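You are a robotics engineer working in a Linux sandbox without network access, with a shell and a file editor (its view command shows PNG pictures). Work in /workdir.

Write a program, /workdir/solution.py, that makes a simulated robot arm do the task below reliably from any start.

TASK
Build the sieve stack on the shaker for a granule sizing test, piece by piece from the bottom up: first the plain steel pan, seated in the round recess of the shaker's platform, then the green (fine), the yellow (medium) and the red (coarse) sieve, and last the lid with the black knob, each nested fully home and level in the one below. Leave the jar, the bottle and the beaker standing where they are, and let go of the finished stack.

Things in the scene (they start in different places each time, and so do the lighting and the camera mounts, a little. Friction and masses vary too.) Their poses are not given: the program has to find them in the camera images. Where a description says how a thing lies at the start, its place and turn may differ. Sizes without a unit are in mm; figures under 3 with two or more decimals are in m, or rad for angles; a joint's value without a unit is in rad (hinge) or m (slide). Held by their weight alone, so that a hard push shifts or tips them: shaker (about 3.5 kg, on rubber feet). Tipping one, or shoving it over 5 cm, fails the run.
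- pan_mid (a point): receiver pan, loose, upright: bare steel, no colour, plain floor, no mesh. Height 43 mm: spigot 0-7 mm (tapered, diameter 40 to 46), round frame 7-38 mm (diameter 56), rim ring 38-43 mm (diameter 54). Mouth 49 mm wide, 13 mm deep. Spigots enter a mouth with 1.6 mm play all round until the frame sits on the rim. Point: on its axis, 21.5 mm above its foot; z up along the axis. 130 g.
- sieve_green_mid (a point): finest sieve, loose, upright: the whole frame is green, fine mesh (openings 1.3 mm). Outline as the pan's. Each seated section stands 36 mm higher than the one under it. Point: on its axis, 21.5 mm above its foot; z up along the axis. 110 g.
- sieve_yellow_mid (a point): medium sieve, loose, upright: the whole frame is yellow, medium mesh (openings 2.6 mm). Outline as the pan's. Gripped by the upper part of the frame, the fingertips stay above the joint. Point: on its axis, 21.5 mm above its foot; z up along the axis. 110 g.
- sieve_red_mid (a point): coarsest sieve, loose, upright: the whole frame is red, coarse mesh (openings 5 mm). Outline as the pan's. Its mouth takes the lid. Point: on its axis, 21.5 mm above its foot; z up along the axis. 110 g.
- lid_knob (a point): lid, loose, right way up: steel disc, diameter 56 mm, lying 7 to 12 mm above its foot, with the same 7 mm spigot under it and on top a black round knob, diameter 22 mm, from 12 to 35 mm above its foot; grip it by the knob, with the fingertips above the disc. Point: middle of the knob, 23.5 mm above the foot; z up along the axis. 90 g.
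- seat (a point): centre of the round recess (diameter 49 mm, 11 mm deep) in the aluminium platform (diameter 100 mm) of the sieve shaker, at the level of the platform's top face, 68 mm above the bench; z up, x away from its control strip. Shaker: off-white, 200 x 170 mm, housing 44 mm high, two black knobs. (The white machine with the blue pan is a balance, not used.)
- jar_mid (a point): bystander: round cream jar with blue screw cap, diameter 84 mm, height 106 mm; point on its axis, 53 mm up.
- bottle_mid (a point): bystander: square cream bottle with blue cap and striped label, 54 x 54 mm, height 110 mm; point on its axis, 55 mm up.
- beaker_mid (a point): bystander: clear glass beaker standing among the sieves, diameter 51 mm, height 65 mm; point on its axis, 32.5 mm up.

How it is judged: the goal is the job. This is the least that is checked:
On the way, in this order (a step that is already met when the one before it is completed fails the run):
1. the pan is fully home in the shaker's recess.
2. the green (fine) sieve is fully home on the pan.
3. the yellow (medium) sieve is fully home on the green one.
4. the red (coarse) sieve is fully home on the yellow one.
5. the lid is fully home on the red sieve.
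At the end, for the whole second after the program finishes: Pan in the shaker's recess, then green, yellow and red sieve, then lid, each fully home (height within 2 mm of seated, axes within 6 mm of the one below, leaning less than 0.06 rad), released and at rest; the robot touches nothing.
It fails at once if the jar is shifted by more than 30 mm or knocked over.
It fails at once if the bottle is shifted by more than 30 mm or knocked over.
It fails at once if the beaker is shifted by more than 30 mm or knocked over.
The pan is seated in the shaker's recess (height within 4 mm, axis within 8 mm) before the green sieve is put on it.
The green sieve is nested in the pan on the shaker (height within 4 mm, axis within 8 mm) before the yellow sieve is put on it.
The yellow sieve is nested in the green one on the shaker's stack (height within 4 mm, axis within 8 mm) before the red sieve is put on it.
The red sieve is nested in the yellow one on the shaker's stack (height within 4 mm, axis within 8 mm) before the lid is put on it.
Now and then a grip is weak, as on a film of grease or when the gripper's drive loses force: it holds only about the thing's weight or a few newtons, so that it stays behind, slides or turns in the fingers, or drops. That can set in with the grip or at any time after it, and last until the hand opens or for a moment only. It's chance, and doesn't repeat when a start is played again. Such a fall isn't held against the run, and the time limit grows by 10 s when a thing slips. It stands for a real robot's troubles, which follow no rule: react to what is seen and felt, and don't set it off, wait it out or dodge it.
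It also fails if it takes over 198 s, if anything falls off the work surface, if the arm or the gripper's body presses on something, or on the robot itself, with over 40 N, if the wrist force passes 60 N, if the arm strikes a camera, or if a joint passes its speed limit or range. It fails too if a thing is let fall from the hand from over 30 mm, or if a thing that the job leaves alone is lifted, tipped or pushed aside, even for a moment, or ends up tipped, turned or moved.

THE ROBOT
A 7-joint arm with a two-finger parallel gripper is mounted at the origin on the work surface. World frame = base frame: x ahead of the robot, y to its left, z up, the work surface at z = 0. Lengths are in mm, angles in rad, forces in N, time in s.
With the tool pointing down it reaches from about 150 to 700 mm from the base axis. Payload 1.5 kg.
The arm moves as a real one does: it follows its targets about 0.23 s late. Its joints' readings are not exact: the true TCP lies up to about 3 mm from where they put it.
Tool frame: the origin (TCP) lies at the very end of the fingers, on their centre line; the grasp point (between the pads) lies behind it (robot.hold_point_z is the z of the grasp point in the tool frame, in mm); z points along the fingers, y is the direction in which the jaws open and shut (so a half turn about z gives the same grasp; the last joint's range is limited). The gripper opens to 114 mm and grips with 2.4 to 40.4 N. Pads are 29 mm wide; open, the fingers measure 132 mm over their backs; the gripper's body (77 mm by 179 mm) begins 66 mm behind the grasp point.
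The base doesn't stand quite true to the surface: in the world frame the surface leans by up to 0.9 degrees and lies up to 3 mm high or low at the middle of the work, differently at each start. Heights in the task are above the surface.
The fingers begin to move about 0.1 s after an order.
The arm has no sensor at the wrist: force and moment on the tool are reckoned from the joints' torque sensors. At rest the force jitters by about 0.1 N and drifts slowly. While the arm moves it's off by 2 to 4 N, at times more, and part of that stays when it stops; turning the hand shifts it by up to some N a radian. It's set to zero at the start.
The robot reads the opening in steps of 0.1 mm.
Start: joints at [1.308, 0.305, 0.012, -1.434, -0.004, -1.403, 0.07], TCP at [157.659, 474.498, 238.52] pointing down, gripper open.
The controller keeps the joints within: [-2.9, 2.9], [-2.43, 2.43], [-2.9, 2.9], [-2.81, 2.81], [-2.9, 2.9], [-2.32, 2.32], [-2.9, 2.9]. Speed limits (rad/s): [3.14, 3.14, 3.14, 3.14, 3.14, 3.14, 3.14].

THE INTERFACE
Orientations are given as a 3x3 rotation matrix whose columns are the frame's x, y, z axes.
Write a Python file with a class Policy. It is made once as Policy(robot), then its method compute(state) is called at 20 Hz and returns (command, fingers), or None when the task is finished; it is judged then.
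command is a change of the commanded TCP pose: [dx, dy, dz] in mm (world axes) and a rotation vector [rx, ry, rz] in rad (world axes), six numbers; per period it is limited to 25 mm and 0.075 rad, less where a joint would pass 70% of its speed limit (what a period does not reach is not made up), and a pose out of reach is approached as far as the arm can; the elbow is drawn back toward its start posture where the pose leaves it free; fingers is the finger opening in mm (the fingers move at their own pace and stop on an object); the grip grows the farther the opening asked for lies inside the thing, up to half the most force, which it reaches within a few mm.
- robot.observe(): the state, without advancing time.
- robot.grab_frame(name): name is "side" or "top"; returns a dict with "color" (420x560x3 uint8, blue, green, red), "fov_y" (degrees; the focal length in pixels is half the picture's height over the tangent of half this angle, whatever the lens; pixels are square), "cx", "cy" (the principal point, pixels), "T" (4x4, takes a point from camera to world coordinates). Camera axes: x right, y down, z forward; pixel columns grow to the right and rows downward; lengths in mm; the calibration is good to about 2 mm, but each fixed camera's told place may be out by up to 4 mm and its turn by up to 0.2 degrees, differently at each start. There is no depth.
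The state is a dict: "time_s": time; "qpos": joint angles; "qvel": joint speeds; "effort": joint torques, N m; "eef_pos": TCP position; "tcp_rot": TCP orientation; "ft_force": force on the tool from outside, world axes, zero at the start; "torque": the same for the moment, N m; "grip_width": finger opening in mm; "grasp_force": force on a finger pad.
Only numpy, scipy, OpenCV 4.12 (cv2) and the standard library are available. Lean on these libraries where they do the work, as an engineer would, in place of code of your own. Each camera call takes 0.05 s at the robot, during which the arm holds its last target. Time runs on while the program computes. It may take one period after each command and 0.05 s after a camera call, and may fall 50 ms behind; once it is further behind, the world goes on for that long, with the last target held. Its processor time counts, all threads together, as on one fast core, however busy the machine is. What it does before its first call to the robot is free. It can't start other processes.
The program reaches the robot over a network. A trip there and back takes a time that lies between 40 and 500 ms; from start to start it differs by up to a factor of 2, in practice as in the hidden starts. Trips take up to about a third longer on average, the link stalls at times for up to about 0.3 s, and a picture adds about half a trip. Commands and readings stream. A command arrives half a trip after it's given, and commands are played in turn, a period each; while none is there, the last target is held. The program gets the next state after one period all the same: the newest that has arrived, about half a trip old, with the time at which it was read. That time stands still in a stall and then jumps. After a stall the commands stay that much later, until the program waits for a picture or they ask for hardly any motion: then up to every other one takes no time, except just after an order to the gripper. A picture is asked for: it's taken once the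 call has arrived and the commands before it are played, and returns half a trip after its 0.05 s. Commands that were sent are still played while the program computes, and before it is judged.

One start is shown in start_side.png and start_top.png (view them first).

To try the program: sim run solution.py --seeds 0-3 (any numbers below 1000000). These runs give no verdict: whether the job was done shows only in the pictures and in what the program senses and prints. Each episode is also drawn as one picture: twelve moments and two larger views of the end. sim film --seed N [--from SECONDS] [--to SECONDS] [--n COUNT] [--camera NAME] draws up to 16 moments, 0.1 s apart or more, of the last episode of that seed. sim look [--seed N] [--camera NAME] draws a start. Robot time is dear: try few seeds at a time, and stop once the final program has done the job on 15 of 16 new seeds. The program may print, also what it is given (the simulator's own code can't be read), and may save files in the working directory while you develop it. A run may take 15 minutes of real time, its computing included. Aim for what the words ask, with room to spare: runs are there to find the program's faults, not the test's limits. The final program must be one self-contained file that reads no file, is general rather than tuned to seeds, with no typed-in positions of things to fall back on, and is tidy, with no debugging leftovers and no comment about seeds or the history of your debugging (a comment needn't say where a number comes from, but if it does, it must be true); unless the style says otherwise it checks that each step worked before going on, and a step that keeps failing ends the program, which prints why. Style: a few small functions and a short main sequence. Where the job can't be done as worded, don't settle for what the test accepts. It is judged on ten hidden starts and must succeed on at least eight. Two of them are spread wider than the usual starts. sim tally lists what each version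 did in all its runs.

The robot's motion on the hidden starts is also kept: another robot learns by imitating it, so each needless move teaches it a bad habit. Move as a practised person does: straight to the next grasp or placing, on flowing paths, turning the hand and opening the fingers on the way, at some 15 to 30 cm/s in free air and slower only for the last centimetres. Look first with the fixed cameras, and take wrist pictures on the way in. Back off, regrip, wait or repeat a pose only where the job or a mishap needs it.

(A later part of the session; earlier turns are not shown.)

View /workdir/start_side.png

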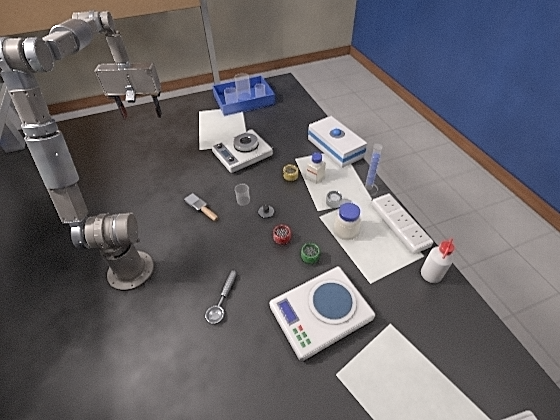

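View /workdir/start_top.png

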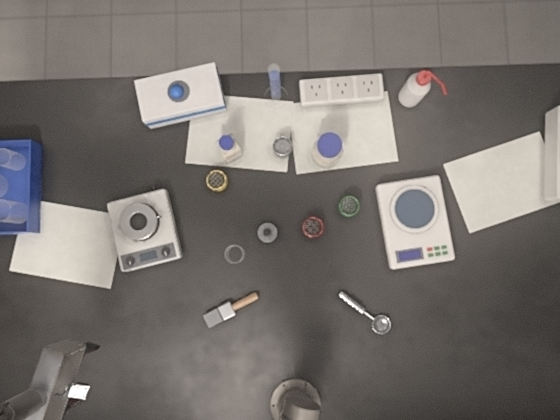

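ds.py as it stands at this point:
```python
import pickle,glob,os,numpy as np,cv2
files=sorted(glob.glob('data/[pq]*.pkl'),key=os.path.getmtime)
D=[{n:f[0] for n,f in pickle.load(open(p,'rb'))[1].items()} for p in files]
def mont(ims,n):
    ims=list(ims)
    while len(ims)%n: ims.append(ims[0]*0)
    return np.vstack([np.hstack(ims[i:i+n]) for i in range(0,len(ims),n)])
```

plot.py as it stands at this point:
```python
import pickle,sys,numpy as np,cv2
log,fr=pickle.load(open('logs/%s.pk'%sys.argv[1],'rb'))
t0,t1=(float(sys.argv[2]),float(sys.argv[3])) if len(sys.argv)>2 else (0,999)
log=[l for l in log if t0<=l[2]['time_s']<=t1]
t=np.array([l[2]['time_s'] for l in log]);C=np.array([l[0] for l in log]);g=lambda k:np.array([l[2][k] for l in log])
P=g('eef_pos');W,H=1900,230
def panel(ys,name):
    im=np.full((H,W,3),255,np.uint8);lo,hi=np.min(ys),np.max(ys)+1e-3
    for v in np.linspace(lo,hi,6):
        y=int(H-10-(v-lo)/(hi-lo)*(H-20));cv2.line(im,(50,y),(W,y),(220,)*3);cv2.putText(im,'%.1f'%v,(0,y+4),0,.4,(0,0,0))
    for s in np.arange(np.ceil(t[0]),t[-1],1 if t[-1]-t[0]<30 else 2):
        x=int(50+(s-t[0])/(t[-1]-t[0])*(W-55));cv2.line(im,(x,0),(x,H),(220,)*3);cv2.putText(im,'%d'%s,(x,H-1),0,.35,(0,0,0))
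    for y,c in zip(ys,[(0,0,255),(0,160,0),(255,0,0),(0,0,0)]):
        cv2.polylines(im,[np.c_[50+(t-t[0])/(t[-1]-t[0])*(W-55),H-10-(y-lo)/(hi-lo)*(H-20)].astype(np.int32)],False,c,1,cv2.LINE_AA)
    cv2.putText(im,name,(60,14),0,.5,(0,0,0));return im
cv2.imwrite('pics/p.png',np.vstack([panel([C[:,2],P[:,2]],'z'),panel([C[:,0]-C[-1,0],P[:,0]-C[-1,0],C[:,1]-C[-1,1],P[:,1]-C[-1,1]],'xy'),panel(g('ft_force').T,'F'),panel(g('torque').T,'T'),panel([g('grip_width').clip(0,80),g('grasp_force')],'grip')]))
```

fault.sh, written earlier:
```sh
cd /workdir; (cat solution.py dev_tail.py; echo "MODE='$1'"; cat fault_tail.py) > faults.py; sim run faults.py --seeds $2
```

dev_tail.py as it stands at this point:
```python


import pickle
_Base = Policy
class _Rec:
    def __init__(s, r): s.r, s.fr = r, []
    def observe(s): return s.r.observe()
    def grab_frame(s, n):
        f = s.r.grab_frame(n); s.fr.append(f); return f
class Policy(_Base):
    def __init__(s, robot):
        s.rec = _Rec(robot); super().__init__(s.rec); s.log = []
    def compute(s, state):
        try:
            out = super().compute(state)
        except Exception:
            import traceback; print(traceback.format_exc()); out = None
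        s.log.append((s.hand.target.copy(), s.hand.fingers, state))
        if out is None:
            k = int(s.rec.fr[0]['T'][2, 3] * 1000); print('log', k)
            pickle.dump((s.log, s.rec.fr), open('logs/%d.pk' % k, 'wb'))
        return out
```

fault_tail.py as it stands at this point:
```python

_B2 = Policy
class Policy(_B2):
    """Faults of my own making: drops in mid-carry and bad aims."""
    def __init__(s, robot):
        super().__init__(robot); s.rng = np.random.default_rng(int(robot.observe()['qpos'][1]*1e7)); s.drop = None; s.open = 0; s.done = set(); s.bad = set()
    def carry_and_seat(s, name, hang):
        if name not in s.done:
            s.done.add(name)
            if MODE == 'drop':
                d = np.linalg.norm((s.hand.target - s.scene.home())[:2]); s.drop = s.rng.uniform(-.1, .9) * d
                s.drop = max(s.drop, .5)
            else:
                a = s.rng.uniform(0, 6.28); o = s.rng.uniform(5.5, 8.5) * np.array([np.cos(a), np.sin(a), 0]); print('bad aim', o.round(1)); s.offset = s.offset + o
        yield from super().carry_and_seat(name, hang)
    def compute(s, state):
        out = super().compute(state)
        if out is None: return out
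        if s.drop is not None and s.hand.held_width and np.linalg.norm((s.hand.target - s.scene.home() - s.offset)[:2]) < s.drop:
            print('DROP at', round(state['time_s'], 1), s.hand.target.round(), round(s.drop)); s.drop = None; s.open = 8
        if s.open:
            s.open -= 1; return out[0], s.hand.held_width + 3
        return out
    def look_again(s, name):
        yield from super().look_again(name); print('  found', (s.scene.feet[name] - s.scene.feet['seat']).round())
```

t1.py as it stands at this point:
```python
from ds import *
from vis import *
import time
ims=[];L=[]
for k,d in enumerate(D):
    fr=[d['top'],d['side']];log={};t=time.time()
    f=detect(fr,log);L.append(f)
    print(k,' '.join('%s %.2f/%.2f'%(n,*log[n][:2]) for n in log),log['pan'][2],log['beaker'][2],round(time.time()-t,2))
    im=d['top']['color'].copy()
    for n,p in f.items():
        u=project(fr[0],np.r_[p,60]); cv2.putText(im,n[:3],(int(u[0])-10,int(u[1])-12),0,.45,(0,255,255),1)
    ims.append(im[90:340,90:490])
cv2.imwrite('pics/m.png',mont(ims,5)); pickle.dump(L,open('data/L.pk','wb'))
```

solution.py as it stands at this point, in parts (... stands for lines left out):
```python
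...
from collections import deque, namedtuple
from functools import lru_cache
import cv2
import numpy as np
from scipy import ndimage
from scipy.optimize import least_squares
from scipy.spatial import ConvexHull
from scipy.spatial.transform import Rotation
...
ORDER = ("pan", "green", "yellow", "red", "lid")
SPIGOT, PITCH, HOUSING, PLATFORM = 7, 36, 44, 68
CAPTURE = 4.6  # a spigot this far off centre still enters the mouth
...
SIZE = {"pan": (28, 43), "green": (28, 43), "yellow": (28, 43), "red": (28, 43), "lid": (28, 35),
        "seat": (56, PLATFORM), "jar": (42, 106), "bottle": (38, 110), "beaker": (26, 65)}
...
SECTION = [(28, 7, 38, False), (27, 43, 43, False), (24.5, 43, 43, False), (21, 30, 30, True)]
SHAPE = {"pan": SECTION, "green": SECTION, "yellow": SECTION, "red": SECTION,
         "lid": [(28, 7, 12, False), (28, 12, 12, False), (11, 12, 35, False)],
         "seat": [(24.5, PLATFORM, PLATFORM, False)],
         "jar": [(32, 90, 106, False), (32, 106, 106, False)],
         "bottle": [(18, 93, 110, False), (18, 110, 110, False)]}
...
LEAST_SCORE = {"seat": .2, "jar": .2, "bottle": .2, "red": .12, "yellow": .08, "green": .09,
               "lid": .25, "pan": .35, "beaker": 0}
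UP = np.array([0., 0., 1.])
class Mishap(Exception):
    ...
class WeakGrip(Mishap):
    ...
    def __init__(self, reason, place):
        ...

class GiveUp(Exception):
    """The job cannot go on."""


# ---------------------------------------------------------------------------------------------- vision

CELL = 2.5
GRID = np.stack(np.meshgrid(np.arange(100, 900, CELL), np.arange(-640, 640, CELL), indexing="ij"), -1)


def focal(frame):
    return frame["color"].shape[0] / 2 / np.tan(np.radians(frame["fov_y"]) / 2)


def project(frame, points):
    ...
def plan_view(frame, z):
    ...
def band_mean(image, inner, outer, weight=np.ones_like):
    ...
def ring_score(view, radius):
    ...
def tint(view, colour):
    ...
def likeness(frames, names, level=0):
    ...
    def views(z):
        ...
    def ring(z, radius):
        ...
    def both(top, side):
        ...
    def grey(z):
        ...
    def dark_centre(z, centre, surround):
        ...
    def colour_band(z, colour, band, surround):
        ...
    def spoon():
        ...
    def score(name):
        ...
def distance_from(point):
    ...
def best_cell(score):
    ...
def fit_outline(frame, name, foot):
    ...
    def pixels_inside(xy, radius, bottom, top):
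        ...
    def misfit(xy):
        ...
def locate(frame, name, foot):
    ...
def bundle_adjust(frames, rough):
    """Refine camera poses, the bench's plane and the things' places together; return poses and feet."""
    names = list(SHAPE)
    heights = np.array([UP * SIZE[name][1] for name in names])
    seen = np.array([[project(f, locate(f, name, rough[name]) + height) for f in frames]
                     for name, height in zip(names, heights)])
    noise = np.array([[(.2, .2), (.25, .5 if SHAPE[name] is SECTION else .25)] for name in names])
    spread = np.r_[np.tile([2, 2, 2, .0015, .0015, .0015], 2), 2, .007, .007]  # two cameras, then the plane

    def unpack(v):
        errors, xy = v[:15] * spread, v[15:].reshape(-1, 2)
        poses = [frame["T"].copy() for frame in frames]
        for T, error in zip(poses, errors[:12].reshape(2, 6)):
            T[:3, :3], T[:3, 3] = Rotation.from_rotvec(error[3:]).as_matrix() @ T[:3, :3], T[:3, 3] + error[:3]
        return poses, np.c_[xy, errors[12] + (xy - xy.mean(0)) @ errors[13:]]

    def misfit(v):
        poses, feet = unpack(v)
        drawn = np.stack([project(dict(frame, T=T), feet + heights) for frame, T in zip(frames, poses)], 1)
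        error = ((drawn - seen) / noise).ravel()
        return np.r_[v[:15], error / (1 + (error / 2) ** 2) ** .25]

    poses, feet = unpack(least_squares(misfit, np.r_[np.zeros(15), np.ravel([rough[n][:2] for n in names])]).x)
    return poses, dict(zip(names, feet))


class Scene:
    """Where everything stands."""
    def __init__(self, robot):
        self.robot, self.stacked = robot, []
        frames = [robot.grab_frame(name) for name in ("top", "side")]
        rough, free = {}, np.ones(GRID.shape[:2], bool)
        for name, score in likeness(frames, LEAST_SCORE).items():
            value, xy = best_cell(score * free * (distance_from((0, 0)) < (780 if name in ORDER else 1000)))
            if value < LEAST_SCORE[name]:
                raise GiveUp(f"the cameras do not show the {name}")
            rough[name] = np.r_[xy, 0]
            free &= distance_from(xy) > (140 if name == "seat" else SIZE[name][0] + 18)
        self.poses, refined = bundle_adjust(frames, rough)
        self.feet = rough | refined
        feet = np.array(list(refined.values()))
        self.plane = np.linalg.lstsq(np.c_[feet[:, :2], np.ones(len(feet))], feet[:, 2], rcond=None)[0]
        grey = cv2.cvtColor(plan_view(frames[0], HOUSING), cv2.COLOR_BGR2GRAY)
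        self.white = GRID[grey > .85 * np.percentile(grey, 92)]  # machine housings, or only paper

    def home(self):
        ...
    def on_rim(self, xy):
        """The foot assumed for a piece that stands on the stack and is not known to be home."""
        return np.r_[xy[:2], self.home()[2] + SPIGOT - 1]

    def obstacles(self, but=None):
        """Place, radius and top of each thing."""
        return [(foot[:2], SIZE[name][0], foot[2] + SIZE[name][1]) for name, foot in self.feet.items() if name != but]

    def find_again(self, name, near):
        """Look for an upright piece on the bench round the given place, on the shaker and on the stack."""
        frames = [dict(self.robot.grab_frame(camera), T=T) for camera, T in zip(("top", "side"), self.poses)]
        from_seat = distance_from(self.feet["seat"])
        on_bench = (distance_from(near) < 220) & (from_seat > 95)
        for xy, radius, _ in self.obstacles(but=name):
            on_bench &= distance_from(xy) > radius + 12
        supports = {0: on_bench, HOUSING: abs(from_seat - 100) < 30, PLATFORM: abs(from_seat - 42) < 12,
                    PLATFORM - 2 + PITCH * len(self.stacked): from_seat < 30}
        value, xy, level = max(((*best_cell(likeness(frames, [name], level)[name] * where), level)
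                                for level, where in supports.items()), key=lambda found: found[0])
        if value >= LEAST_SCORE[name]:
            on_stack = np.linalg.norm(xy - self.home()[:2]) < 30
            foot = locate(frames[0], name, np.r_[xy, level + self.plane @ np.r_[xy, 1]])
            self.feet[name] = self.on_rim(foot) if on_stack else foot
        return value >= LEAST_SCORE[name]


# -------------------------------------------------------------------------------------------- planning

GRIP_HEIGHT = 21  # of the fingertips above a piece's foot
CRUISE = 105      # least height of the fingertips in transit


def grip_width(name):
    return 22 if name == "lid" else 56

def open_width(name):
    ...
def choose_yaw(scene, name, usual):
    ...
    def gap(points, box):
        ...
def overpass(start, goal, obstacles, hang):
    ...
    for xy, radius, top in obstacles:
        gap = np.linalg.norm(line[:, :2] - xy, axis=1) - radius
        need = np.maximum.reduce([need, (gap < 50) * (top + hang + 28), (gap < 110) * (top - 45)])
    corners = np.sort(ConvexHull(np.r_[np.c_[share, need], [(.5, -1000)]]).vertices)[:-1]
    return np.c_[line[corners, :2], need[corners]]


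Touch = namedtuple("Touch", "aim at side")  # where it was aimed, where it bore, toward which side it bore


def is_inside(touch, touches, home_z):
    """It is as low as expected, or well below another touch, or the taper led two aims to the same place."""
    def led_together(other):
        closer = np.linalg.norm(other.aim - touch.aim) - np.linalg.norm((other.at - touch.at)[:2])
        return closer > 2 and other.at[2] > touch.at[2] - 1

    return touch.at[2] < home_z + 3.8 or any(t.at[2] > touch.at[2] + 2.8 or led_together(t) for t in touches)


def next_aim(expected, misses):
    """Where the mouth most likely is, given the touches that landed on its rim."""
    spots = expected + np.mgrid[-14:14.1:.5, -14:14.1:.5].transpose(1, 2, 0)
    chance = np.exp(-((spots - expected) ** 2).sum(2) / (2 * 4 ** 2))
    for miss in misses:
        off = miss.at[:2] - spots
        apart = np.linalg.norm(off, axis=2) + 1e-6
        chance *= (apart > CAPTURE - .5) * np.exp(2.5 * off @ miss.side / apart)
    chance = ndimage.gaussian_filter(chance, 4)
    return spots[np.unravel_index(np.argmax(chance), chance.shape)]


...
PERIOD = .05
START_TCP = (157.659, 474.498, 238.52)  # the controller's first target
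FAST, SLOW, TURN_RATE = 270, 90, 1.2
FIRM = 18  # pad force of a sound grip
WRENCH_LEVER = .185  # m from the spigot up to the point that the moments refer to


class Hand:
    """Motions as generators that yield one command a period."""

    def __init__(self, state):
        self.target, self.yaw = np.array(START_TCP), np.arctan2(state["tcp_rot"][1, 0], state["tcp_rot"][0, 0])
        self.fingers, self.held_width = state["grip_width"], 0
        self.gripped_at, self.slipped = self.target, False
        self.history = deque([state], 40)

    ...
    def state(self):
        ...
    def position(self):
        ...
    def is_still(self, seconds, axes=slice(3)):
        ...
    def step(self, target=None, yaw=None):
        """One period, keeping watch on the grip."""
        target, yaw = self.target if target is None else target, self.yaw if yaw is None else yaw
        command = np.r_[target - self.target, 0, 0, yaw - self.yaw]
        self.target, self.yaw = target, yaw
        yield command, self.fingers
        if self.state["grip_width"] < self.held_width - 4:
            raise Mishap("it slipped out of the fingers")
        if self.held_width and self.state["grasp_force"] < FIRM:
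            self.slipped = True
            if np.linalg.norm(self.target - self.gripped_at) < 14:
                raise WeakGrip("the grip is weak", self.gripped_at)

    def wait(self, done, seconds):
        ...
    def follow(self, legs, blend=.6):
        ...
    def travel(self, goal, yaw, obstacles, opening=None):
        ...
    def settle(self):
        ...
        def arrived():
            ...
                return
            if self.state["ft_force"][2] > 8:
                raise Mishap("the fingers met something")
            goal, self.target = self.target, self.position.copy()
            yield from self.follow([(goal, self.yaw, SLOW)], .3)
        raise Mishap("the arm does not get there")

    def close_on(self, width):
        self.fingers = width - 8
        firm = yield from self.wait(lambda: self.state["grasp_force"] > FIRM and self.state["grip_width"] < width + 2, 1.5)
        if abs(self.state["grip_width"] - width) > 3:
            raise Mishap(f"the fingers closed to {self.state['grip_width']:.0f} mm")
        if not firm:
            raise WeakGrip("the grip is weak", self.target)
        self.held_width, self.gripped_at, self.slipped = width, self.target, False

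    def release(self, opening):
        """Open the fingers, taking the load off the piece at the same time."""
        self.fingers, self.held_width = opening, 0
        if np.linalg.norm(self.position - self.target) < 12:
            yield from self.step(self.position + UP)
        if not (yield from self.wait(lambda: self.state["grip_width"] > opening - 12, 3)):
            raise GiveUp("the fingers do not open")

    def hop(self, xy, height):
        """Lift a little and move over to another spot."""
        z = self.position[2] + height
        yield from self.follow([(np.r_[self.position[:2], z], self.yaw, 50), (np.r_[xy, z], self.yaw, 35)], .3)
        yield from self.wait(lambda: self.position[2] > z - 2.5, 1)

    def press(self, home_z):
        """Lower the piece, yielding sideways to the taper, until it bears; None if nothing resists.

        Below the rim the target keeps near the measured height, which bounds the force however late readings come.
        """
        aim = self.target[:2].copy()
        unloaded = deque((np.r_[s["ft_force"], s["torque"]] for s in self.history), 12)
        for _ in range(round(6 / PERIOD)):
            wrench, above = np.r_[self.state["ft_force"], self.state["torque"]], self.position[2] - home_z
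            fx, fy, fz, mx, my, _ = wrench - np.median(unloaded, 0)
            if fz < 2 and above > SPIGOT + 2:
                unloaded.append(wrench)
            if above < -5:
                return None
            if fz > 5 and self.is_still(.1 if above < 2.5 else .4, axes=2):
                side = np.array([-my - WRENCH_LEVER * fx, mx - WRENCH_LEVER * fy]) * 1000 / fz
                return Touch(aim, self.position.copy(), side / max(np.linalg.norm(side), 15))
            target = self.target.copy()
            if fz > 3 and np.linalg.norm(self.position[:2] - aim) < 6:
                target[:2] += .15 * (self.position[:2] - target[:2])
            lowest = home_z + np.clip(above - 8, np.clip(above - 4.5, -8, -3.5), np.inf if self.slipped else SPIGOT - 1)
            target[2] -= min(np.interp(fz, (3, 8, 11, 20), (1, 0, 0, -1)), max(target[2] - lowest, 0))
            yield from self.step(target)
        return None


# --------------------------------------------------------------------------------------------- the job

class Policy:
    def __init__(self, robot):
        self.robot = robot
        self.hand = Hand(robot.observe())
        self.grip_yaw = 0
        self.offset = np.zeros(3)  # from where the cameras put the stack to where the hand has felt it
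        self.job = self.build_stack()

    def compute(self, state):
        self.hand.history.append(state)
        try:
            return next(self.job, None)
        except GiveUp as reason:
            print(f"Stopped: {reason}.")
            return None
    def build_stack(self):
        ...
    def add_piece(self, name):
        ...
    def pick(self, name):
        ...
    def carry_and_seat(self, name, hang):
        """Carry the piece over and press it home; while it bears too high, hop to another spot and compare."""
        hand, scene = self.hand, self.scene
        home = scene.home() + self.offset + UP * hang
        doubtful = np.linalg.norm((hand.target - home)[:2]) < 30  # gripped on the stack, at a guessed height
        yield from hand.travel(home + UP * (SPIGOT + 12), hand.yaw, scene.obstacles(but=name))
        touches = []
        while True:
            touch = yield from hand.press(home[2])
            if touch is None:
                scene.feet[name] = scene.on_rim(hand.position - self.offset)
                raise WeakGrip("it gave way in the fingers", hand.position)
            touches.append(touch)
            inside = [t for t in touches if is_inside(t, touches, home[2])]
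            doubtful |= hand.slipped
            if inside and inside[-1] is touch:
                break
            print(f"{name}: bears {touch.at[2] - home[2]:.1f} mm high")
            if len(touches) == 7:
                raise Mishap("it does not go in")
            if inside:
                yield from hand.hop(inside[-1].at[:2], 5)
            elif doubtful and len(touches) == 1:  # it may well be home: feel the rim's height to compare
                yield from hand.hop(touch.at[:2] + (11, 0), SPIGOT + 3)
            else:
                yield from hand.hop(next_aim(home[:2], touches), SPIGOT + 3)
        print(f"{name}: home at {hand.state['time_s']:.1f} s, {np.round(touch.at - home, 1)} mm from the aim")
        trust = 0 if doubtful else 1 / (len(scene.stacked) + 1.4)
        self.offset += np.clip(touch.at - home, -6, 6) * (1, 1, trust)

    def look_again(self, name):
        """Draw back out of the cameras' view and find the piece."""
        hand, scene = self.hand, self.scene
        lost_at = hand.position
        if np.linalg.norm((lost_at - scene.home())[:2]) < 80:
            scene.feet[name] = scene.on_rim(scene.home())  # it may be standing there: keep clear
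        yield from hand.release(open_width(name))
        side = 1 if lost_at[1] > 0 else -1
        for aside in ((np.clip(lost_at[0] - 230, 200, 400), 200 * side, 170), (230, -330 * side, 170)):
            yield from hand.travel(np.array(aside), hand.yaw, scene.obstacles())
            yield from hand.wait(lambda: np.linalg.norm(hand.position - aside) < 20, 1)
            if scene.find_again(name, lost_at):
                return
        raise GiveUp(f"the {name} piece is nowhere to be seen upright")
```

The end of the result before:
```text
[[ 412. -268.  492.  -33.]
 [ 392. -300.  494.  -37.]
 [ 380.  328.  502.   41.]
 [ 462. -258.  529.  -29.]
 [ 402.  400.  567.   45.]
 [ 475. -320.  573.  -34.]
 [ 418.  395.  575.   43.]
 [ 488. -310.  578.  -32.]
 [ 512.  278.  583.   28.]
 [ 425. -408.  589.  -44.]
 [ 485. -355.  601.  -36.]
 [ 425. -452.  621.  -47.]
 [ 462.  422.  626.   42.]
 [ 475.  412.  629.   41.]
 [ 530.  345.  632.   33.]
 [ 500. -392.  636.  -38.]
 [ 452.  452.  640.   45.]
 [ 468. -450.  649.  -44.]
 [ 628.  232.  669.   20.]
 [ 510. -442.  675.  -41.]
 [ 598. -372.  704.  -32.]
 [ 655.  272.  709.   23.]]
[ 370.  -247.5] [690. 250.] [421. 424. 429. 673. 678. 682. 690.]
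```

```bash
cd /workdir; python3 - <<'E'
s=open('solution.py').read()
def rep(a,b):
    global s
    assert s.count(a)==1,a
    s=s.replace(a,b)
def between(a,b,new):
    global s
    i=s.index(a);j=s.index(b,i) if b else len(s)
    s=s[:i]+new+s[j:]
# re-search
rep('''        rough, free = {}, np.ones(GRID.shape[:2], bool)
''','''        rough, self.first_score, free = {}, {}, np.ones(GRID.shape[:2], bool)
''')
rep("            rough[name] = np.r_[xy, 0]\n","            rough[name], self.first_score[name] = np.r_[xy, 0], value\n")
rep('''        self.poses, refined = bundle_adjust(frames, rough)
        self.feet = rough | refined
''','''        self.first_frames, refined = bundle_adjust(frames, rough)
        self.first_feet, self.feet = rough, rough | refined
''')
rep("return poses and feet.","return frames and feet.")
rep('''        return poses, np.c_[xy,''','''        return [dict(frame, T=T) for frame, T in zip(frames, poses)], np.c_[xy,''')
rep('''        poses, feet = unpack(v)
        drawn = np.stack([project(dict(frame, T=T), feet + heights) for frame, T in zip(frames, poses)], 1)''','''        moved, feet = unpack(v)
        drawn = np.stack([project(frame, feet + heights) for frame in moved], 1)''')
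rep("    poses, feet = unpack(least","    moved, feet = unpack(least")
rep("    return poses, dict(zip","    return moved, dict(zip")
rep('''        return [dict(frame, T=T) for frame, T in zip(frames, poses)], np.c_[xy, errors[12] + (xy - xy.mean(0)) @ errors[13:]]''','''        feet = np.c_[xy, errors[12] + (xy - xy.mean(0)) @ errors[13:]]
        return [dict(frame, T=T) for frame, T in zip(frames, poses)], feet''')
rep('''[robot.grab_frame(name) for name in ("top", "side")]''','''[robot.grab_frame(camera) for camera in CAMERAS]''')
rep("CELL = 2.5\n",'CAMERAS = ("top", "side")\nCELL = 2.5\n')
between('    def find_again','\n\n# -------------------------------------------------------------------------------------------- planning','''    def find_again(self, name):
        """Look for the piece standing upright on the bench, on the shaker or on the stack."""
        frames = [dict(self.robot.grab_frame(camera), T=first["T"]) for camera, first in zip(CAMERAS, self.first_frames)]
        from_seat = distance_from(self.feet["seat"])
        on_bench = (from_seat > 95) & (abs(distance_from((0, 0)) - 520) < 260)
        for xy, radius, _ in self.obstacles(but=name):
            on_bench &= distance_from(xy) > radius + 20
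        supports = {0: on_bench, HOUSING: abs(from_seat - 100) < 30, PLATFORM: abs(from_seat - 42) < 12,
                    PLATFORM - 2 + PITCH * len(self.stacked): from_seat < 30}

        def best_on(level):
            now, before = (likeness(pair, [name], level)[name] for pair in (frames, self.first_frames))
            is_new = (now > 1.5 * cv2.dilate(before, np.ones((5, 5)))) | (distance_from(self.first_feet[name]) < 20)
            return *best_cell(now * is_new * supports[level]), level

        value, xy, level = max(map(best_on, supports), key=lambda found: found[0])
        if value < .55 * self.first_score[name]:
            return False
        foot = locate(frames[0], name, np.r_[xy, level + self.plane @ np.r_[xy, 1]])
        self.feet[name] = self.on_rim(foot) if np.linalg.norm(xy - self.home()[:2]) < 30 else foot
        return True
''')
rep("scene.find_again(name, lost_at)","scene.find_again(name)")
# touches
between('Touch = namedtuple','def next_aim','''# Where it was aimed, where it came to rest, its height as if it were level, toward which side it bore.
Touch = namedtuple("Touch", "aim at height side")


def is_inside(touch, touches, home_z):
    """It is as low as expected, or well below another touch, or the taper led two aims to the same place."""
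    def led_together(other):
        closer = np.linalg.norm(other.aim - touch.aim) - np.linalg.norm((other.at - touch.at)[:2])
        return closer > 3 and abs(other.at[2] - touch.at[2]) < 1 and touch.height == touch.at[2]

    return touch.height < home_z + 3.8 or any(t.height > touch.height + 2.5 or led_together(t) for t in touches)


''')
between('    def press(','\n\n# --------------------------------------------------------------------------------------------- the job','''    def press(self, home_z):
        """Lower the piece, yielding sideways to the taper, until it bears; None if nothing resists.

        Below the rim the target keeps near the measured height, which bounds the force however late readings come.
        """
        aim, loaded_at = self.target[:2].copy(), self.position
        unloaded = deque((np.r_[s["ft_force"], s["torque"]] for s in self.history), 12)
        for _ in range(round(6 / PERIOD)):
            wrench, above = np.r_[self.state["ft_force"], self.state["torque"]], self.position[2] - home_z
            load = wrench - np.median(unloaded, 0)
            if load[2] < 2 and above > SPIGOT + 2:
                unloaded.append(wrench)
            if above < -5:
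                break
            if load[2] < 4.5:
                loaded_at = self.position
            elif self.is_still(.15 if above < 2 else .4, axes=2):
                return self.judge_touch(aim, self.position - loaded_at, load)
            target = self.target.copy()
            if load[2] > 3 and np.linalg.norm(self.position[:2] - aim) < 6:
                target[:2] += .12 * (self.position[:2] - target[:2])
            highest = np.inf if self.slipped else SPIGOT - 1
            lowest = home_z + np.clip(above - 7, np.clip(above - 4.5, -8, -3.5), highest)
            target[2] -= min(np.interp(load[2], (3, 8, 11, 20), (1, 0, 0, -1)), max(target[2] - lowest, 0))
            yield from self.step(target)
        return None

    def judge_touch(self, aim, creep, load):
        """A piece pressed onto the rim may turn in the fingers: the hand then creeps sideways and sinks halfway."""
        fx, fy, fz, mx, my, _ = load
        side = np.array([-my - WRENCH_LEVER * fx, mx - WRENCH_LEVER * fy]) * 1000 / fz
        sideways = np.linalg.norm(creep[:2])
        if sideways > max(1.5, -.6 * creep[2]):
            self.crept += creep[:2]
            side = -20 * creep[:2] / sideways
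        turned = np.linalg.norm(self.crept) > 2
        return Touch(aim, self.position, self.position[2] + turned * SPIGOT / 2, side / max(np.linalg.norm(side), 15))
''')
rep("self.gripped_at, self.slipped = self.target, False","self.gripped_at, self.slipped, self.crept = self.target, False, np.zeros(2)")
between('    def close_on','    def release','''    def close_on(self, width):
        self.fingers = width - 8
        firm = yield from self.wait(lambda: self.state["grasp_force"] > FIRM, 1.5)
        if not -3 < self.state["grip_width"] - width < 8:
            raise Mishap(f"the fingers closed to {self.state['grip_width']:.0f} mm")
        if not firm:
            raise WeakGrip("the grip is weak", self.target)
        self.held_width, self.gripped_at, self.slipped, self.crept = width, self.target, False, np.zeros(2)

''')
rep('''        if self.held_width and self.state["grasp_force"] < FIRM:''','''        if self.state["grasp_force"] < FIRM and self.state["grip_width"] < self.held_width + .5:''')
rep("touch.at[:2] + (11, 0)","touch.at[:2] + 11 * hand.state[\"tcp_rot\"][:2, 1]")
rep('{touch.at[2] - home[2]:.1f} mm high','{touch.height - home[2]:.1f} mm high')
rep("command = np.r_[target - self.target, 0, 0, yaw - self.yaw]","command = np.r_[within_reach(target) - within_reach(self.target), 0, 0, yaw - self.yaw]")
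rep('''class Hand:''','''def within_reach(point):
    """The point, drawn in toward the base if the arm cannot reach it with the hand pointing down."""
    shrink = min(1, np.sqrt(REACH ** 2 - (point[2] - REACH_CENTRE_Z) ** 2) / np.linalg.norm(point[:2]))
    return point * (shrink, shrink, 1)


class Hand:''')
rep("FIRM = 18 ","REACH, REACH_CENTRE_Z = 804, -116  # the sphere that the downward-pointing TCP stays within\nFIRM = 18 ")
open('solution.py','w').write(s)
s=open('dev_tail.py').read()
s=s.replace("s.fr.append(f); return f","s.fr.append(f)\n        if len(s.fr) > 2 and n == 'side': pickle.dump(s.fr, open('looks/%d.pk' % int(s.fr[0]['T'][2, 3] * 1000), 'wb'))\n        return f")
open('dev_tail.py','w').write(s)
s=open('fault_tail.py').read()
s=s.replace("s.offset = s.offset + o","s.offset = s.offset + o; s.keep = s.offset - o").replace("        if name not in s.done:","        if name not in s.done and (MODE=='drop' or name in ('pan','yellow','lid')):")
open('fault_tail.py','w').write(s)
E
mkdir -p looks; cat > t6.py <<'E'
import pickle,glob,numpy as np,solution as S,time
oldb=S.best_cell
for p,names in {1255552:[('pan',0),('lid',4)],1260671:[('red',3)]*2,1248666:[('red',3)],1269152:[('yellow',2)],1260551:[('pan',0),('green',1),('green',1)],1269107:[('pan',0)],1270982:[('yellow',2)]*2}.items():
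    fr=pickle.load(open('logs/%d.pk'%p,'rb'))[1];it=iter(fr)
    S.best_cell=oldb;sc=S.Scene(type('R',(),{'grab_frame':lambda s,n:next(it)})())
    for n,k in names:
        while len(sc.stacked)<k: m=S.ORDER[len(sc.stacked)];sc.feet[m]=sc.home();sc.stacked.append(m)
        v=[];S.best_cell=lambda s:(v.append(round(float(s.max()),2)),oldb(s))[1]
        t=time.time();print(p,n,sc.find_again(n),v,round(float(sc.first_score[n]),2),(sc.feet[n]-sc.home()).round(1),round(time.time()-t,1))
E
python3 t6.py; bash fault.sh aim 12-15
```

```text
1255552 pan True [0.74, 0.09, 0.08, 0.0] 0.7 [178.3 343.5 -57.8] 1.9
1255552 lid True [0.58, 0.01, 0.09, 0.08] 0.52 [ 149.2  426.9 -201. ] 1.5
1260671 red True [0.25, 0.0, 0.0, 0.0] 0.39 [ 163.7 -172.9 -170.2] 0.8
1260671 red True [0.0, 0.0, 0.0, 0.56] 0.39 [-0.9 -1.   6. ] 1.0
1248666 red True [0.64, 0.0, 0.0, 0.0] 0.66 [ -48.8  163.4 -169.2] 0.9
1269152 yellow True [0.42, 0.0, 0.0, 0.01] 0.37 [ -45.6  328.9 -133.8] 0.7
1260551 pan True [0.7, 0.07, 0.0, 0.0] 0.74 [ 93.9 144.8 -61.2] 1.3
1260551 green True [0.36, 0.0, 0.0, 0.0] 0.48 [174.4 250.4 -97.4] 0.8
1260551 green True [0.33, 0.0, 0.0, 0.0] 0.48 [180.1 253.5 -97.4] 0.8
1269107 pan True [0.21, 0.05, 0.05, 0.57] 0.69 [1.8 8.4 6. ] 2.0
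1270982 yellow False [0.03, 0.0, 0.0, 0.0] 0.41 [-172.5  154.9 -131.3] 0.7
1270982 yellow False [0.03, 0.0, 0.0, 0.0] 0.41 [-172.5  154.9 -131.3] 0.9
seed 12: ran (54.44 s, 0.82 s of it while the program computed)
  peaks (forces smoothed over 0.04 s; joint_speed as a share of its limit): {'wrist_N': 20.17, 'joint_speed': 0.19}
  printed:
    bad aim [-6.1 -0.   0. ]
    pan: bears 5.1 mm high
    pan: home at 14.5 s, [ 7.1 -0.2 -0.7] mm from the aim
    green: home at 22.4 s, [-0.   0.   0.4] mm from the aim
    bad aim [3.2 6.6 0. ]
    yellow: bears 6.1 mm high
    yellow: home at 33.7 s, [-1.6 -4.7 -0.2] mm from the aim
    red: home at 41.5 s, [0.  0.  0.4] mm from the aim
    bad aim [7.3 2.7 0. ]
    lid: home at 51.2 s, [-1.4 -1.1  0.4] mm from the aim
    The stack is complete.
    log 1257930
seed 13: ran (67.0 s, 0.68 s of it while the program computed)
  peaks (forces smoothed over 0.04 s; joint_speed as a share of its limit): {'wrist_N': 12.27, 'joint_speed': 0.39}
  printed:
    bad aim [-6.8 -1.3  0. ]
    pan: bears 6.5 mm high
    pan: home at 14.8 s, [ 7.6 -0.  -0.9] mm from the aim
    green: home at 24.7 s, [ 0.3 -0.1 -0.8] mm from the aim
    bad aim [ 2.  -7.1  0. ]
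    yellow: the grip is weak at 29.2 s
    yellow: the grip is weak at 31.5 s
    yellow: home at 37.5 s, [1.3 2.3 0.4] mm from the aim
    red: the grip is weak at 41.9 s
    red: home at 48.0 s, [ 0.2  0.1 -0. ] mm from the aim
    bad aim [1.1 6.6 0. ]
    lid: bears 5.4 mm high
    lid: bears 4.9 mm high
    lid: home at 63.7 s, [ 2.5 -6.2 -1.2] mm from the aim
    The stack is complete.
    log 1270982
seed 14: ran (52.78 s, 0.62 s of it while the program computed)
  peaks (forces smoothed over 0.04 s; joint_speed as a share of its limit): {'wrist_N': 18.67, 'joint_speed': 0.22}
  printed:
    bad aim [-6.9  0.1  0. ]
    pan: bears 5.4 mm high
    pan: home at 13.8 s, [ 6.9  0.8 -0.5] mm from the aim
    green: home at 21.3 s, [-0.   0.   1.1] mm from the aim
    bad aim [-1.3  5.4  0. ]
    yellow: home at 31.6 s, [ 0.2 -1.5  2.7] mm from the aim
    red: home at 41.1 s, [-0.1  0.1  0.4] mm from the aim
    bad aim [-7.3 -1.   0. ]
    lid: home at 49.8 s, [ 1.7 -0.  -1.5] mm from the aim
    The stack is complete.
    log 1260551
seed 15: ran (106.15 s, 1.33 s of it while the program computed)
  peaks (forces smoothed over 0.04 s; joint_speed as a share of its limit): {'wrist_N': 16.58, 'joint_speed': 0.3}
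  printed:
    bad aim [-5.4 -3.7  0. ]
    pan: home at 10.6 s, [1.5 2.1 2. ] mm from the aim
    green: the grip is weak at 14.2 s
    green: home at 19.5 s, [ 0.4 -0.  -0.6] mm from the aim
    bad aim [ 3.8 -5.7  0. ]
    yellow: bears 11.2 mm high
    yellow: bears 11.7 mm high
    yellow: bears 11.7 mm high
    yellow: bears 11.6 mm high
    yellow: bears 11.6 mm high
    yellow: bears 11.6 mm high
    yellow: bears 11.6 mm high
    yellow: it does not go in at 45.2 s
      found [ -1.   1. 139.]
    yellow: bears 8.6 mm high
    yellow: bears 9.9 mm high
    yellow: bears 8.2 mm high
    yellow: bears 9.1 mm high
    yellow: bears 9.8 mm high
    yellow: bears 10.2 mm high
    yellow: bears 10.1 mm high
    yellow: it does not go in at 71.5 s
      found [  1.   1. 139.]
    yellow: bears 6.6 mm high
    yellow: bears 11.8 mm high
    yellow: home at 85.2 s, [-0.6  2.7  6.5] mm from the aim
    red: home at 92.3 s, [ 0.4  0.1 -0.1] mm from the aim
    bad aim [2.6 7.3 0. ]
    lid: bears 6.0 mm high
    lid: home at 103.2 s, [ 4.8 -5.4  3.5] mm from the aim
    The stack is complete.
    log 1265891
seed 12 drawn, picture: /workdir/pics/film_45_12.png
seed 13 drawn, picture: /workdir/pics/film_45_13.png
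seed 14 drawn, picture: /workdir/pics/film_45_14.png
seed 15 drawn, picture: /workdir/pics/film_45_15.png
4 run
```

```bash
cd /workdir; cat > ends.py <<'E'
import sys,glob,cv2,numpy as np,os
from ds import mont
ims=[]
for p in sorted(glob.glob('pics/film_%s_*.png'%sys.argv[1]),key=lambda p:int(p.split('_')[-1][:-4])):
    im=cv2.imread(p)[675:,600:];b,g,r=cv2.split(cv2.GaussianBlur(im,(0,0),2).astype(float))
    m=g-np.maximum(b,r);y=cv2.GaussianBlur(np.clip(g-b-abs(r-g)-15,0,30),(0,0),3);m=np.clip(m,0,None)*np.roll(y+1,7,0);m[:60]=0
    v,u=np.unravel_index(m.argmax(),m.shape)
    c=cv2.resize(cv2.getRectSubPix(im,(70,90),(float(u),float(v-8))),None,fx=5,fy=5,interpolation=cv2.INTER_CUBIC)
    c=(255*(c/255.)**.75).astype(np.uint8);cv2.putText(c,p.split('_')[-1][:-4],(5,25),0,.8,(0,255,255),2);ims.append(c)
cv2.imwrite('pics/e.png',mont(ims,4 if len(ims)<9 else 6))
E
python3 ends.py 45; python3 - <<'E'
import pickle,cv2,numpy as np,solution as S
from ds import mont
fr=pickle.load(open('looks/1265891.pk','rb'));ims=[]
for f in fr[2:6]:
    u=S.project(f,np.array([512,278,130.]));ims.append(cv2.resize(cv2.getRectSubPix(f['color'],(70,70),tuple(u.round())),None,fx=6,fy=6,interpolation=cv2.INTER_CUBIC))
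cv2.imwrite('pics/m.png',mont(ims,4))
log=pickle.load(open('logs/1265891.pk','rb'))[0];np.set_printoptions(suppress=True,precision=1)
F=np.array([l[2]['ft_force'][2] for l in log]);on=F>6
print([(round(l[2]['time_s'],1),l[2]['grasp_force']) for l in log if l[1]==48 and 1<l[2]['grasp_force']<18][:30])
for i in range(1,len(log)):
    if on[i]!=on[i-1]: s=log[i][2];print('on ' if on[i] else 'off',round(s['time_s'],1),s['eef_pos'],s['grip_width'],end='   ' if on[i] else '\n')
E
python3 plot.py 1265891 22 62
```

View /workdir/pics/m.png

View /workdir/pics/e.png

View /workdir/pics/film_41_14.png

```text
[(14.1, 8.798649406014647), (14.2, 11.79916203735047), (14.3, 7.370360755012371), (14.4, 6.722540502087213), (14.4, 6.689693892840296), (14.4, 6.6836936681647785), (14.5, 6.682874511752743)]
on  10.4 [508.3 274.5  81.9] 55.440000000000005   off 11.0 [508.1 274.2  80.3] 57.204
on  19.5 [508.7 274.5 118.9] 55.314   off 19.8 [508.8 274.7 118.5] 56.196000000000005
on  28.1 [512.8 268.7 164.4] 55.062   off 29.6 [513.9 267.1 164.5] 55.062
on  31.2 [519.3 261.7 164.4] 55.062   off 32.3 [519.3 261.7 164.4] 55.062
on  34.0 [513.8 260.7 164.4] 55.062   off 35.2 [513.7 260.8 164.6] 55.062
on  36.8 [509.8 258.9 164.4] 55.062   off 37.9 [509.8 258.8 164.5] 55.062
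on  39.3 [515.  255.2 164.4] 55.062   off 40.4 [515.1 254.8 164.4] 55.062
on  41.9 [521.1 255.1 164.3] 55.062   off 43.0 [521.1 255.  164.4] 55.062
on  44.7 [508.4 263.9 164.4] 55.062   off 45.6 [508.5 264.2 162.9] 57.582
on  53.0 [512.4 269.8 161.9] 57.708000000000006   off 54.3 [511.9 270.8 161.9] 57.708000000000006
on  55.6 [520.6 262.2 165.1] 57.708000000000006   off 57.2 [521.1 263.5 163. ] 57.708000000000006
on  59.2 [516.  274.7 161.8] 57.708000000000006   off 60.4 [515.3 273.9 161.4] 57.708000000000006
on  61.9 [521.2 271.4 162.5] 57.708000000000006   off 63.1 [520.5 271.  162.5] 57.708000000000006
on  64.5 [523.2 277.1 163.2] 57.708000000000006   off 65.8 [523.1 276.6 163.2] 57.708000000000006
on  67.2 [527.2 271.7 168.5] 57.708000000000006   off 67.3 [527.8 272.1 168. ] 57.708000000000006
on  67.6 [526.3 271.1 164.4] 57.708000000000006   off 67.7 [526.8 271.4 163.8] 57.708000000000006
on  67.7 [526.6 271.6 163.3] 57.708000000000006   off 68.9 [526.2 271.  163.3] 57.708000000000006
on  70.7 [526.9 267.2 164.7] 57.708000000000006   off 71.9 [526.6 267.4 161.1] 62.370000000000005
on  78.8 [513.3 268.9 167.1] 55.062   off 79.2 [513.7 268.9 165.2] 55.062
on  79.4 [511.5 270.6 163.3] 55.062   off 80.7 [511.2 270.6 163.3] 55.062
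on  81.8 [520.3 263.1 168.4] 55.062   off 82.9 [520.2 263.1 168.6] 55.062
on  84.6 [511.4 271.1 163.4] 55.062   off 85.5 [511.5 271.  162.7] 55.944
on  92.2 [512.3 271.6 191.9] 55.314   off 92.6 [512.1 271.6 190.5] 57.833999999999996
on  99.5 [514.7 278.8 235.1] 21.168   off 100.8 [514.8 278.7 235. ] 21.294
on  102.3 [519.9 274.4 234.8] 21.168   off 103.5 [519.3 273.1 231.2] 22.05
```

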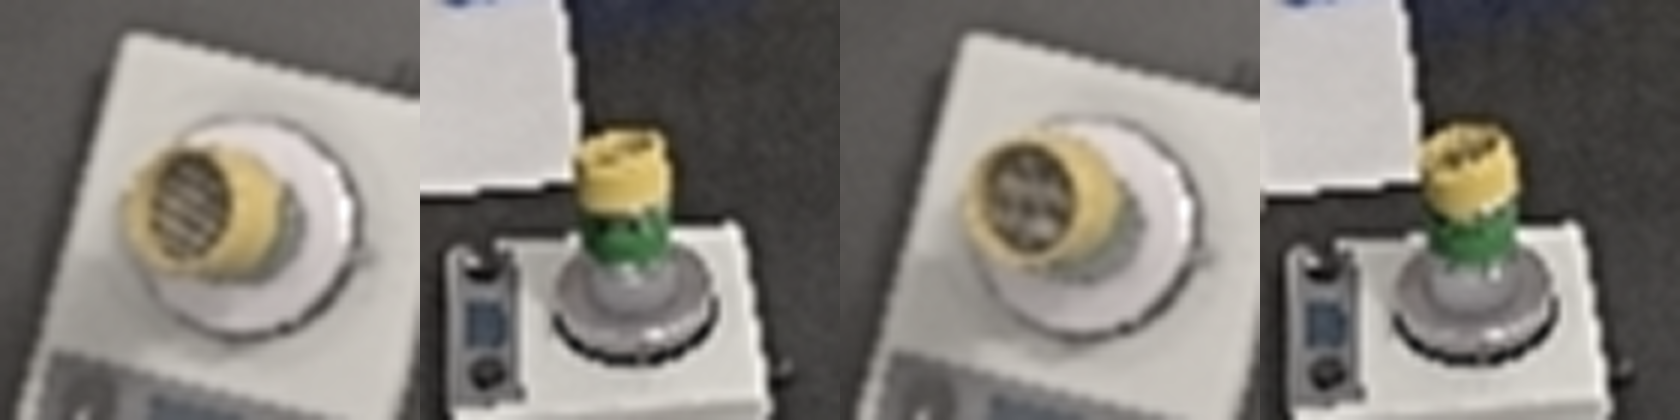

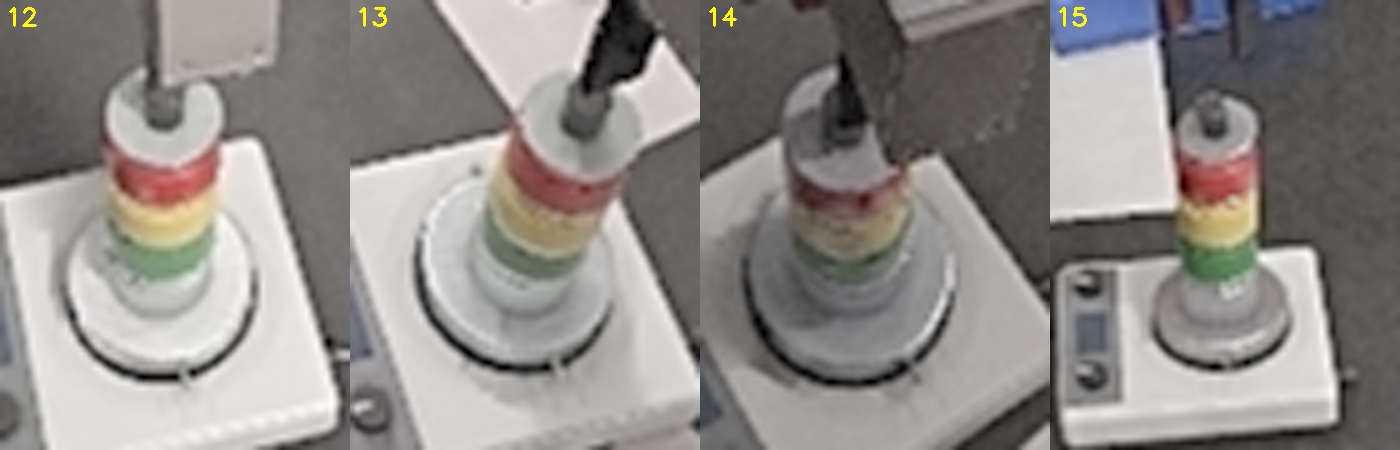

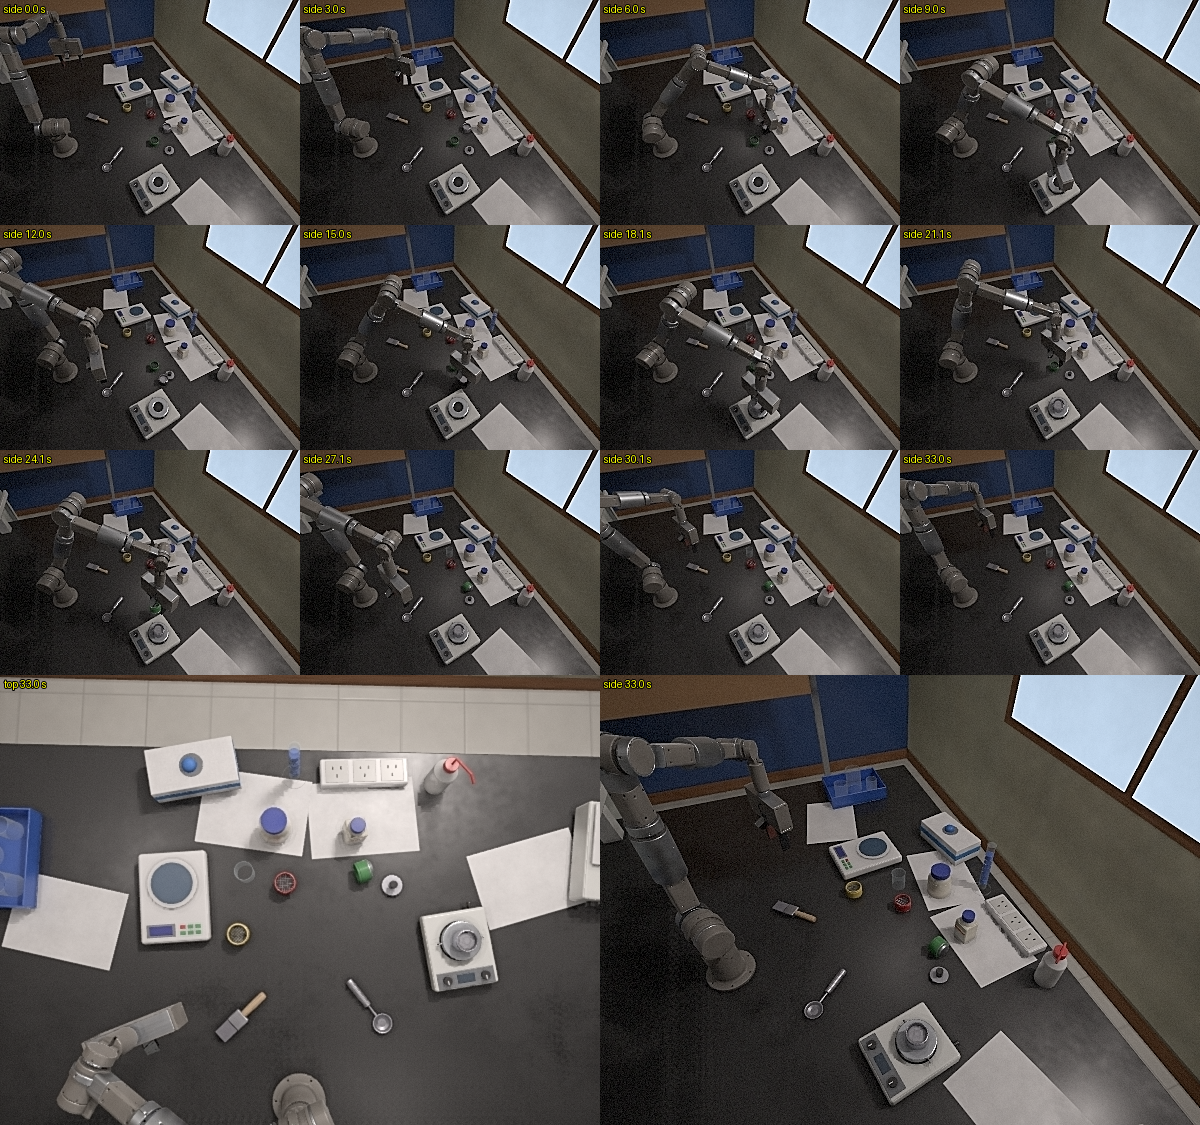

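```bash
cd /workdir; cat > sides.py <<'E'
import pickle,numpy as np
np.set_printoptions(suppress=True,precision=1,linewidth=200)
for k in (1257930,1270982,1260551,1265891):
    log=pickle.load(open('logs/%d.pk'%k,'rb'))[0]
    W=np.array([np.r_[l[2]['ft_force'],l[2]['torque']] for l in log]);P=np.array([l[2]['eef_pos'] for l in log]);f=np.array([l[1] for l in log])
    on=(W[:,2]>4)&(P[:,2]>60)&((f==48)|(f==14));i=0;print(k)
    while i<len(on):
        if on[i]:
            j=i
            while j<len(on) and on[j]: j+=1
            if j-i>3:
                b=np.median(W[i-18:i-6],0);o=[]
                for m in (slice(i+1,i+5),slice(max(i,j-12),max(j-6,i+3))):
                    w=W[m].mean(0)-b;o+=[w[:3],np.array([-w[4]-.185*w[0],w[3]-.185*w[1]])*1000/w[2]]
                print('  %.1f'%log[i][2]['time_s'],P[i],P[j-1]-P[i],*o,'yaw %.1f'%np.arctan2(*log[i][2]['tcp_rot'][1::-1,0]))
            i=j
        i+=1
E
python3 sides.py
```

```text
1257930
  10.0 [ 405.6 -266.9   87.5] [ 4.6  0.  -4.4] [0.2 0.7 6.3] [-18.4 -83.8] [-0.7 -0.8 13.7] [21.6 25.4] yaw 0.0
  13.9 [ 414.7 -267.1   84.6] [-2.8 -0.  -4.1] [-1.2 -0.2  8. ] [-28.1  59.7] [-1.1 -0.2  7.8] [-23.4  58.2] yaw -0.0
  30.1 [ 413.9 -260.5  161.4] [0.1 0.1 0. ] [-0.4  0.8 11. ] [-17.7  13.7] [-2.9  1.7 19.3] [ 9.3 11. ] yaw -0.1
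  50.6 [ 419.4 -262.3  233.1] [ 2.7  1.3 -2.3] [-0.7  0.3  9. ] [29.9 20.8] [-0.2  0.1  6.4] [12.  17.2] yaw -0.1
1270982
  10.3 [ 590.4 -374.2   83.5] [ 2.6  0.  -1.8] [-1.5  1.   8.4] [  9.7 -22.2] [-1.2  1.2 10.3] [ 10.8 -26.2] yaw -0.1
  14.6 [ 597.5 -374.2   77.8] [-0.1  0.1 -0.2] [-2.3  2.2  6.6] [15.2  8. ] [-1.9  2.2  5.7] [18.8  0.8] yaw -0.1
  36.8 [ 598.3 -381.9  160. ] [ 1.1 -4.5 -3.1] [-1.4  0.7  9.8] [ 17.1 -26.8] [-1.4  0.9  8.1] [ 15.4 -28.9] yaw 0.0
  57.6 [ 600.7 -372.3  229.9] [ 0.4  0.6 -0.1] [-0.3  0.5  6.9] [ 2.8 22.6] [-0.9  0.6 10.2] [ 4.5 20.2] yaw 0.0
  60.2 [ 606.2 -374.8  229.7] [ 0.2  0.7 -0.5] [-0.  -0.1  7.5] [-2.1 22.7] [-0.8  0.1 11.5] [ 0.9 21.9] yaw 0.0
1260551
  9.7 [ 418.6 -408.1   85.3] [ 4.4  0.4 -4.6] [-0.6  0.2  7.3] [12.5 -5.8] [-0.3  0.3 11.7] [ 0.2 -6.8] yaw -0.0
  13.3 [ 427.4 -407.4   81.9] [-2.6  0.1 -3.8] [-2.2  0.9  6.7] [33.7  9.7] [-1.7  1.   6.9] [32.8 -3.6] yaw -0.0
  31.0 [ 422.6 -403.1  156.1] [ 0.2 -0.2 -0.4] [ 0.5 -0.4 10. ] [-12.2  19.4] [ 0.6 -0.4 10. ] [-12.4  18.9] yaw -0.1
  48.7 [ 415.9 -404.2  231.7] [ 1.1  0.5 -2.3] [ 0.8 -0.2  9.6] [-32.3   7.7] [ 0.7 -0.3  8.5] [-33.8   9.9] yaw -0.0
  49.5 [ 417.1 -403.9  225.8] [-0.  -0.3 -0.5] [0.4 1.3 0.8] [423.  -23.6] [ 0.2  1.2 -0.3] [-1455.    255.5] yaw -0.0
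1265891
  10.1 [507.7 273.9  84.3] [ 0.6  0.6 -2.5] [1.3 3.6 5.1] [ 13.  -55.7] [1.  3.4 4.5] [ 25.8 -76.8] yaw -0.0
  27.9 [512.8 268.8 164.6] [ 1.1 -1.7 -0.1] [ 0.2 -0.3  6.9] [-12.2  20.8] [-0.9 -0.1 12. ] [ 16.8 -14.1] yaw 0.7
  31.0 [519.2 261.7 164.5] [ 0.  -0.1 -0.1] [-0.4  0.3  7.4] [ 10.8 -12.4] [-1.5 -0.1 16. ] [4.4 3.6] yaw 0.7
  33.9 [513.8 260.8 164.5] [ 0.  -0.1 -0.1] [-1.  -1.8  9.2] [11.8 54. ] [-2.1 -1.3 15.5] [ 5.3 20.4] yaw 0.7
  36.7 [509.8 258.9 164.5] [ 0.  -0.1 -0. ] [-0.7 -0.   9.1] [17.  32.6] [-1.4 -0.  16.8] [-2.7 11. ] yaw 0.7
  39.2 [515.  255.2 164.4] [ 0.1 -0.4 -0.1] [-0.1  0.2  9.6] [-5.  22.6] [-1.5 -0.2 16.9] [-10.2   8. ] yaw 0.7
  41.8 [521.  255.2 164.4] [ 0.  -0.2 -0. ] [-0.3  0.5  8.6] [ 4.6 -6.4] [-2.7  0.7 15.9] [ 19. -12.] yaw 0.7
  44.6 [508.3 264.  164.5] [ 0.8 -0.3 -0.5] [-0.2  0.  10. ] [-2.  12.4] [-0.2  0.  11.2] [-6.8  7.8] yaw 0.7
  52.9 [512.2 268.9 163.1] [-0.3  1.9 -1.1] [-1.4  1.3  8.2] [21.2 -7.2] [-2.1  0.  12.5] [10.2 10.3] yaw 0.7
  55.4 [520.9 261.9 167.2] [ 0.2  1.6 -4.2] [-0.3  0.3  6.3] [-3.5 -7.8] [-1.   1.1 12.9] [3.1 3.3] yaw 0.7
  59.1 [515.7 274.7 161.9] [-0.3 -0.8 -0.5] [-0.9  0.1  9.2] [-34.   -4.8] [-2.5  0.  15.6] [-2.4 -9.3] yaw 0.7
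  61.7 [520.9 270.9 163.9] [-0.1  0.2 -1.5] [-0.9  0.   6. ] [-9.6  9.1] [-2.3  0.  15.1] [1.6 6.3] yaw 0.7
  64.4 [522.5 276.9 163.9] [ 0.6 -0.3 -0.7] [-1.1  0.2  6.4] [ 21.  -24.9] [-2.2 -0.9 14.5] [18.4 10.7] yaw 0.7
  67.2 [527.1 271.9 169.1] [ 1.3  0.8 -1.5] [-0.3  0.3  5.9] [38.7 16.4] [-0.8  0.2  6.5] [46.   6.8] yaw 0.7
  67.5 [525.8 271.5 164.9] [ 0.4 -0.5 -1.6] [-1.  -0.   7.2] [32.9 12.9] [-1.3 -0.3 13.1] [10.1  9.7] yaw 0.7
  70.6 [526.  267.4 165.1] [ 2.3  0.2 -2.3] [-0.8 -0.4  7.2] [21.9 18.2] [-0.7 -0.2 10.2] [ 8.1 30.6] yaw 0.7
  78.8 [513.3 268.9 167.1] [ 0.4  0.  -2. ] [-1.3  0.2  8.3] [ 42.6 -37.5] [-0.8  0.   7. ] [ 35.6 -26. ] yaw 0.7
  79.3 [511.3 270.7 163.5] [-0.1 -0.1 -0.2] [-3.7  1.1  6.9] [44.9  1. ] [-4.5  0.1 16.2] [-5.8  7. ] yaw 0.7
  81.8 [520.3 263.1 168.4] [-0.1 -0.   0.2] [-1.6 -0.7 11.8] [27.9 30.5] [-0.6 -0.3 14.5] [-7.7 12.9] yaw 0.7
  84.5 [511.3 271.  163.5] [ 0.6  0.5 -0.7] [-1.6  0.8  9.6] [-26.6 -11.9] [-2.4  0.5 12.2] [-20.2  -6.4] yaw 0.7
  99.5 [514.8 278.9 235.3] [ 0.  -0.2 -0.2] [-0.7  0.3  6.9] [11.4  4.4] [-0.8 -0.5 14.4] [-18.9  20. ] yaw 0.7
  102.3 [519.9 274.6 235. ] [-0.2 -0.9 -3.6] [-0.6 -0.6  9.9] [12.3 28. ] [ 0.2 -1.2 11.5] [-14.8  34. ] yaw 0.7
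```

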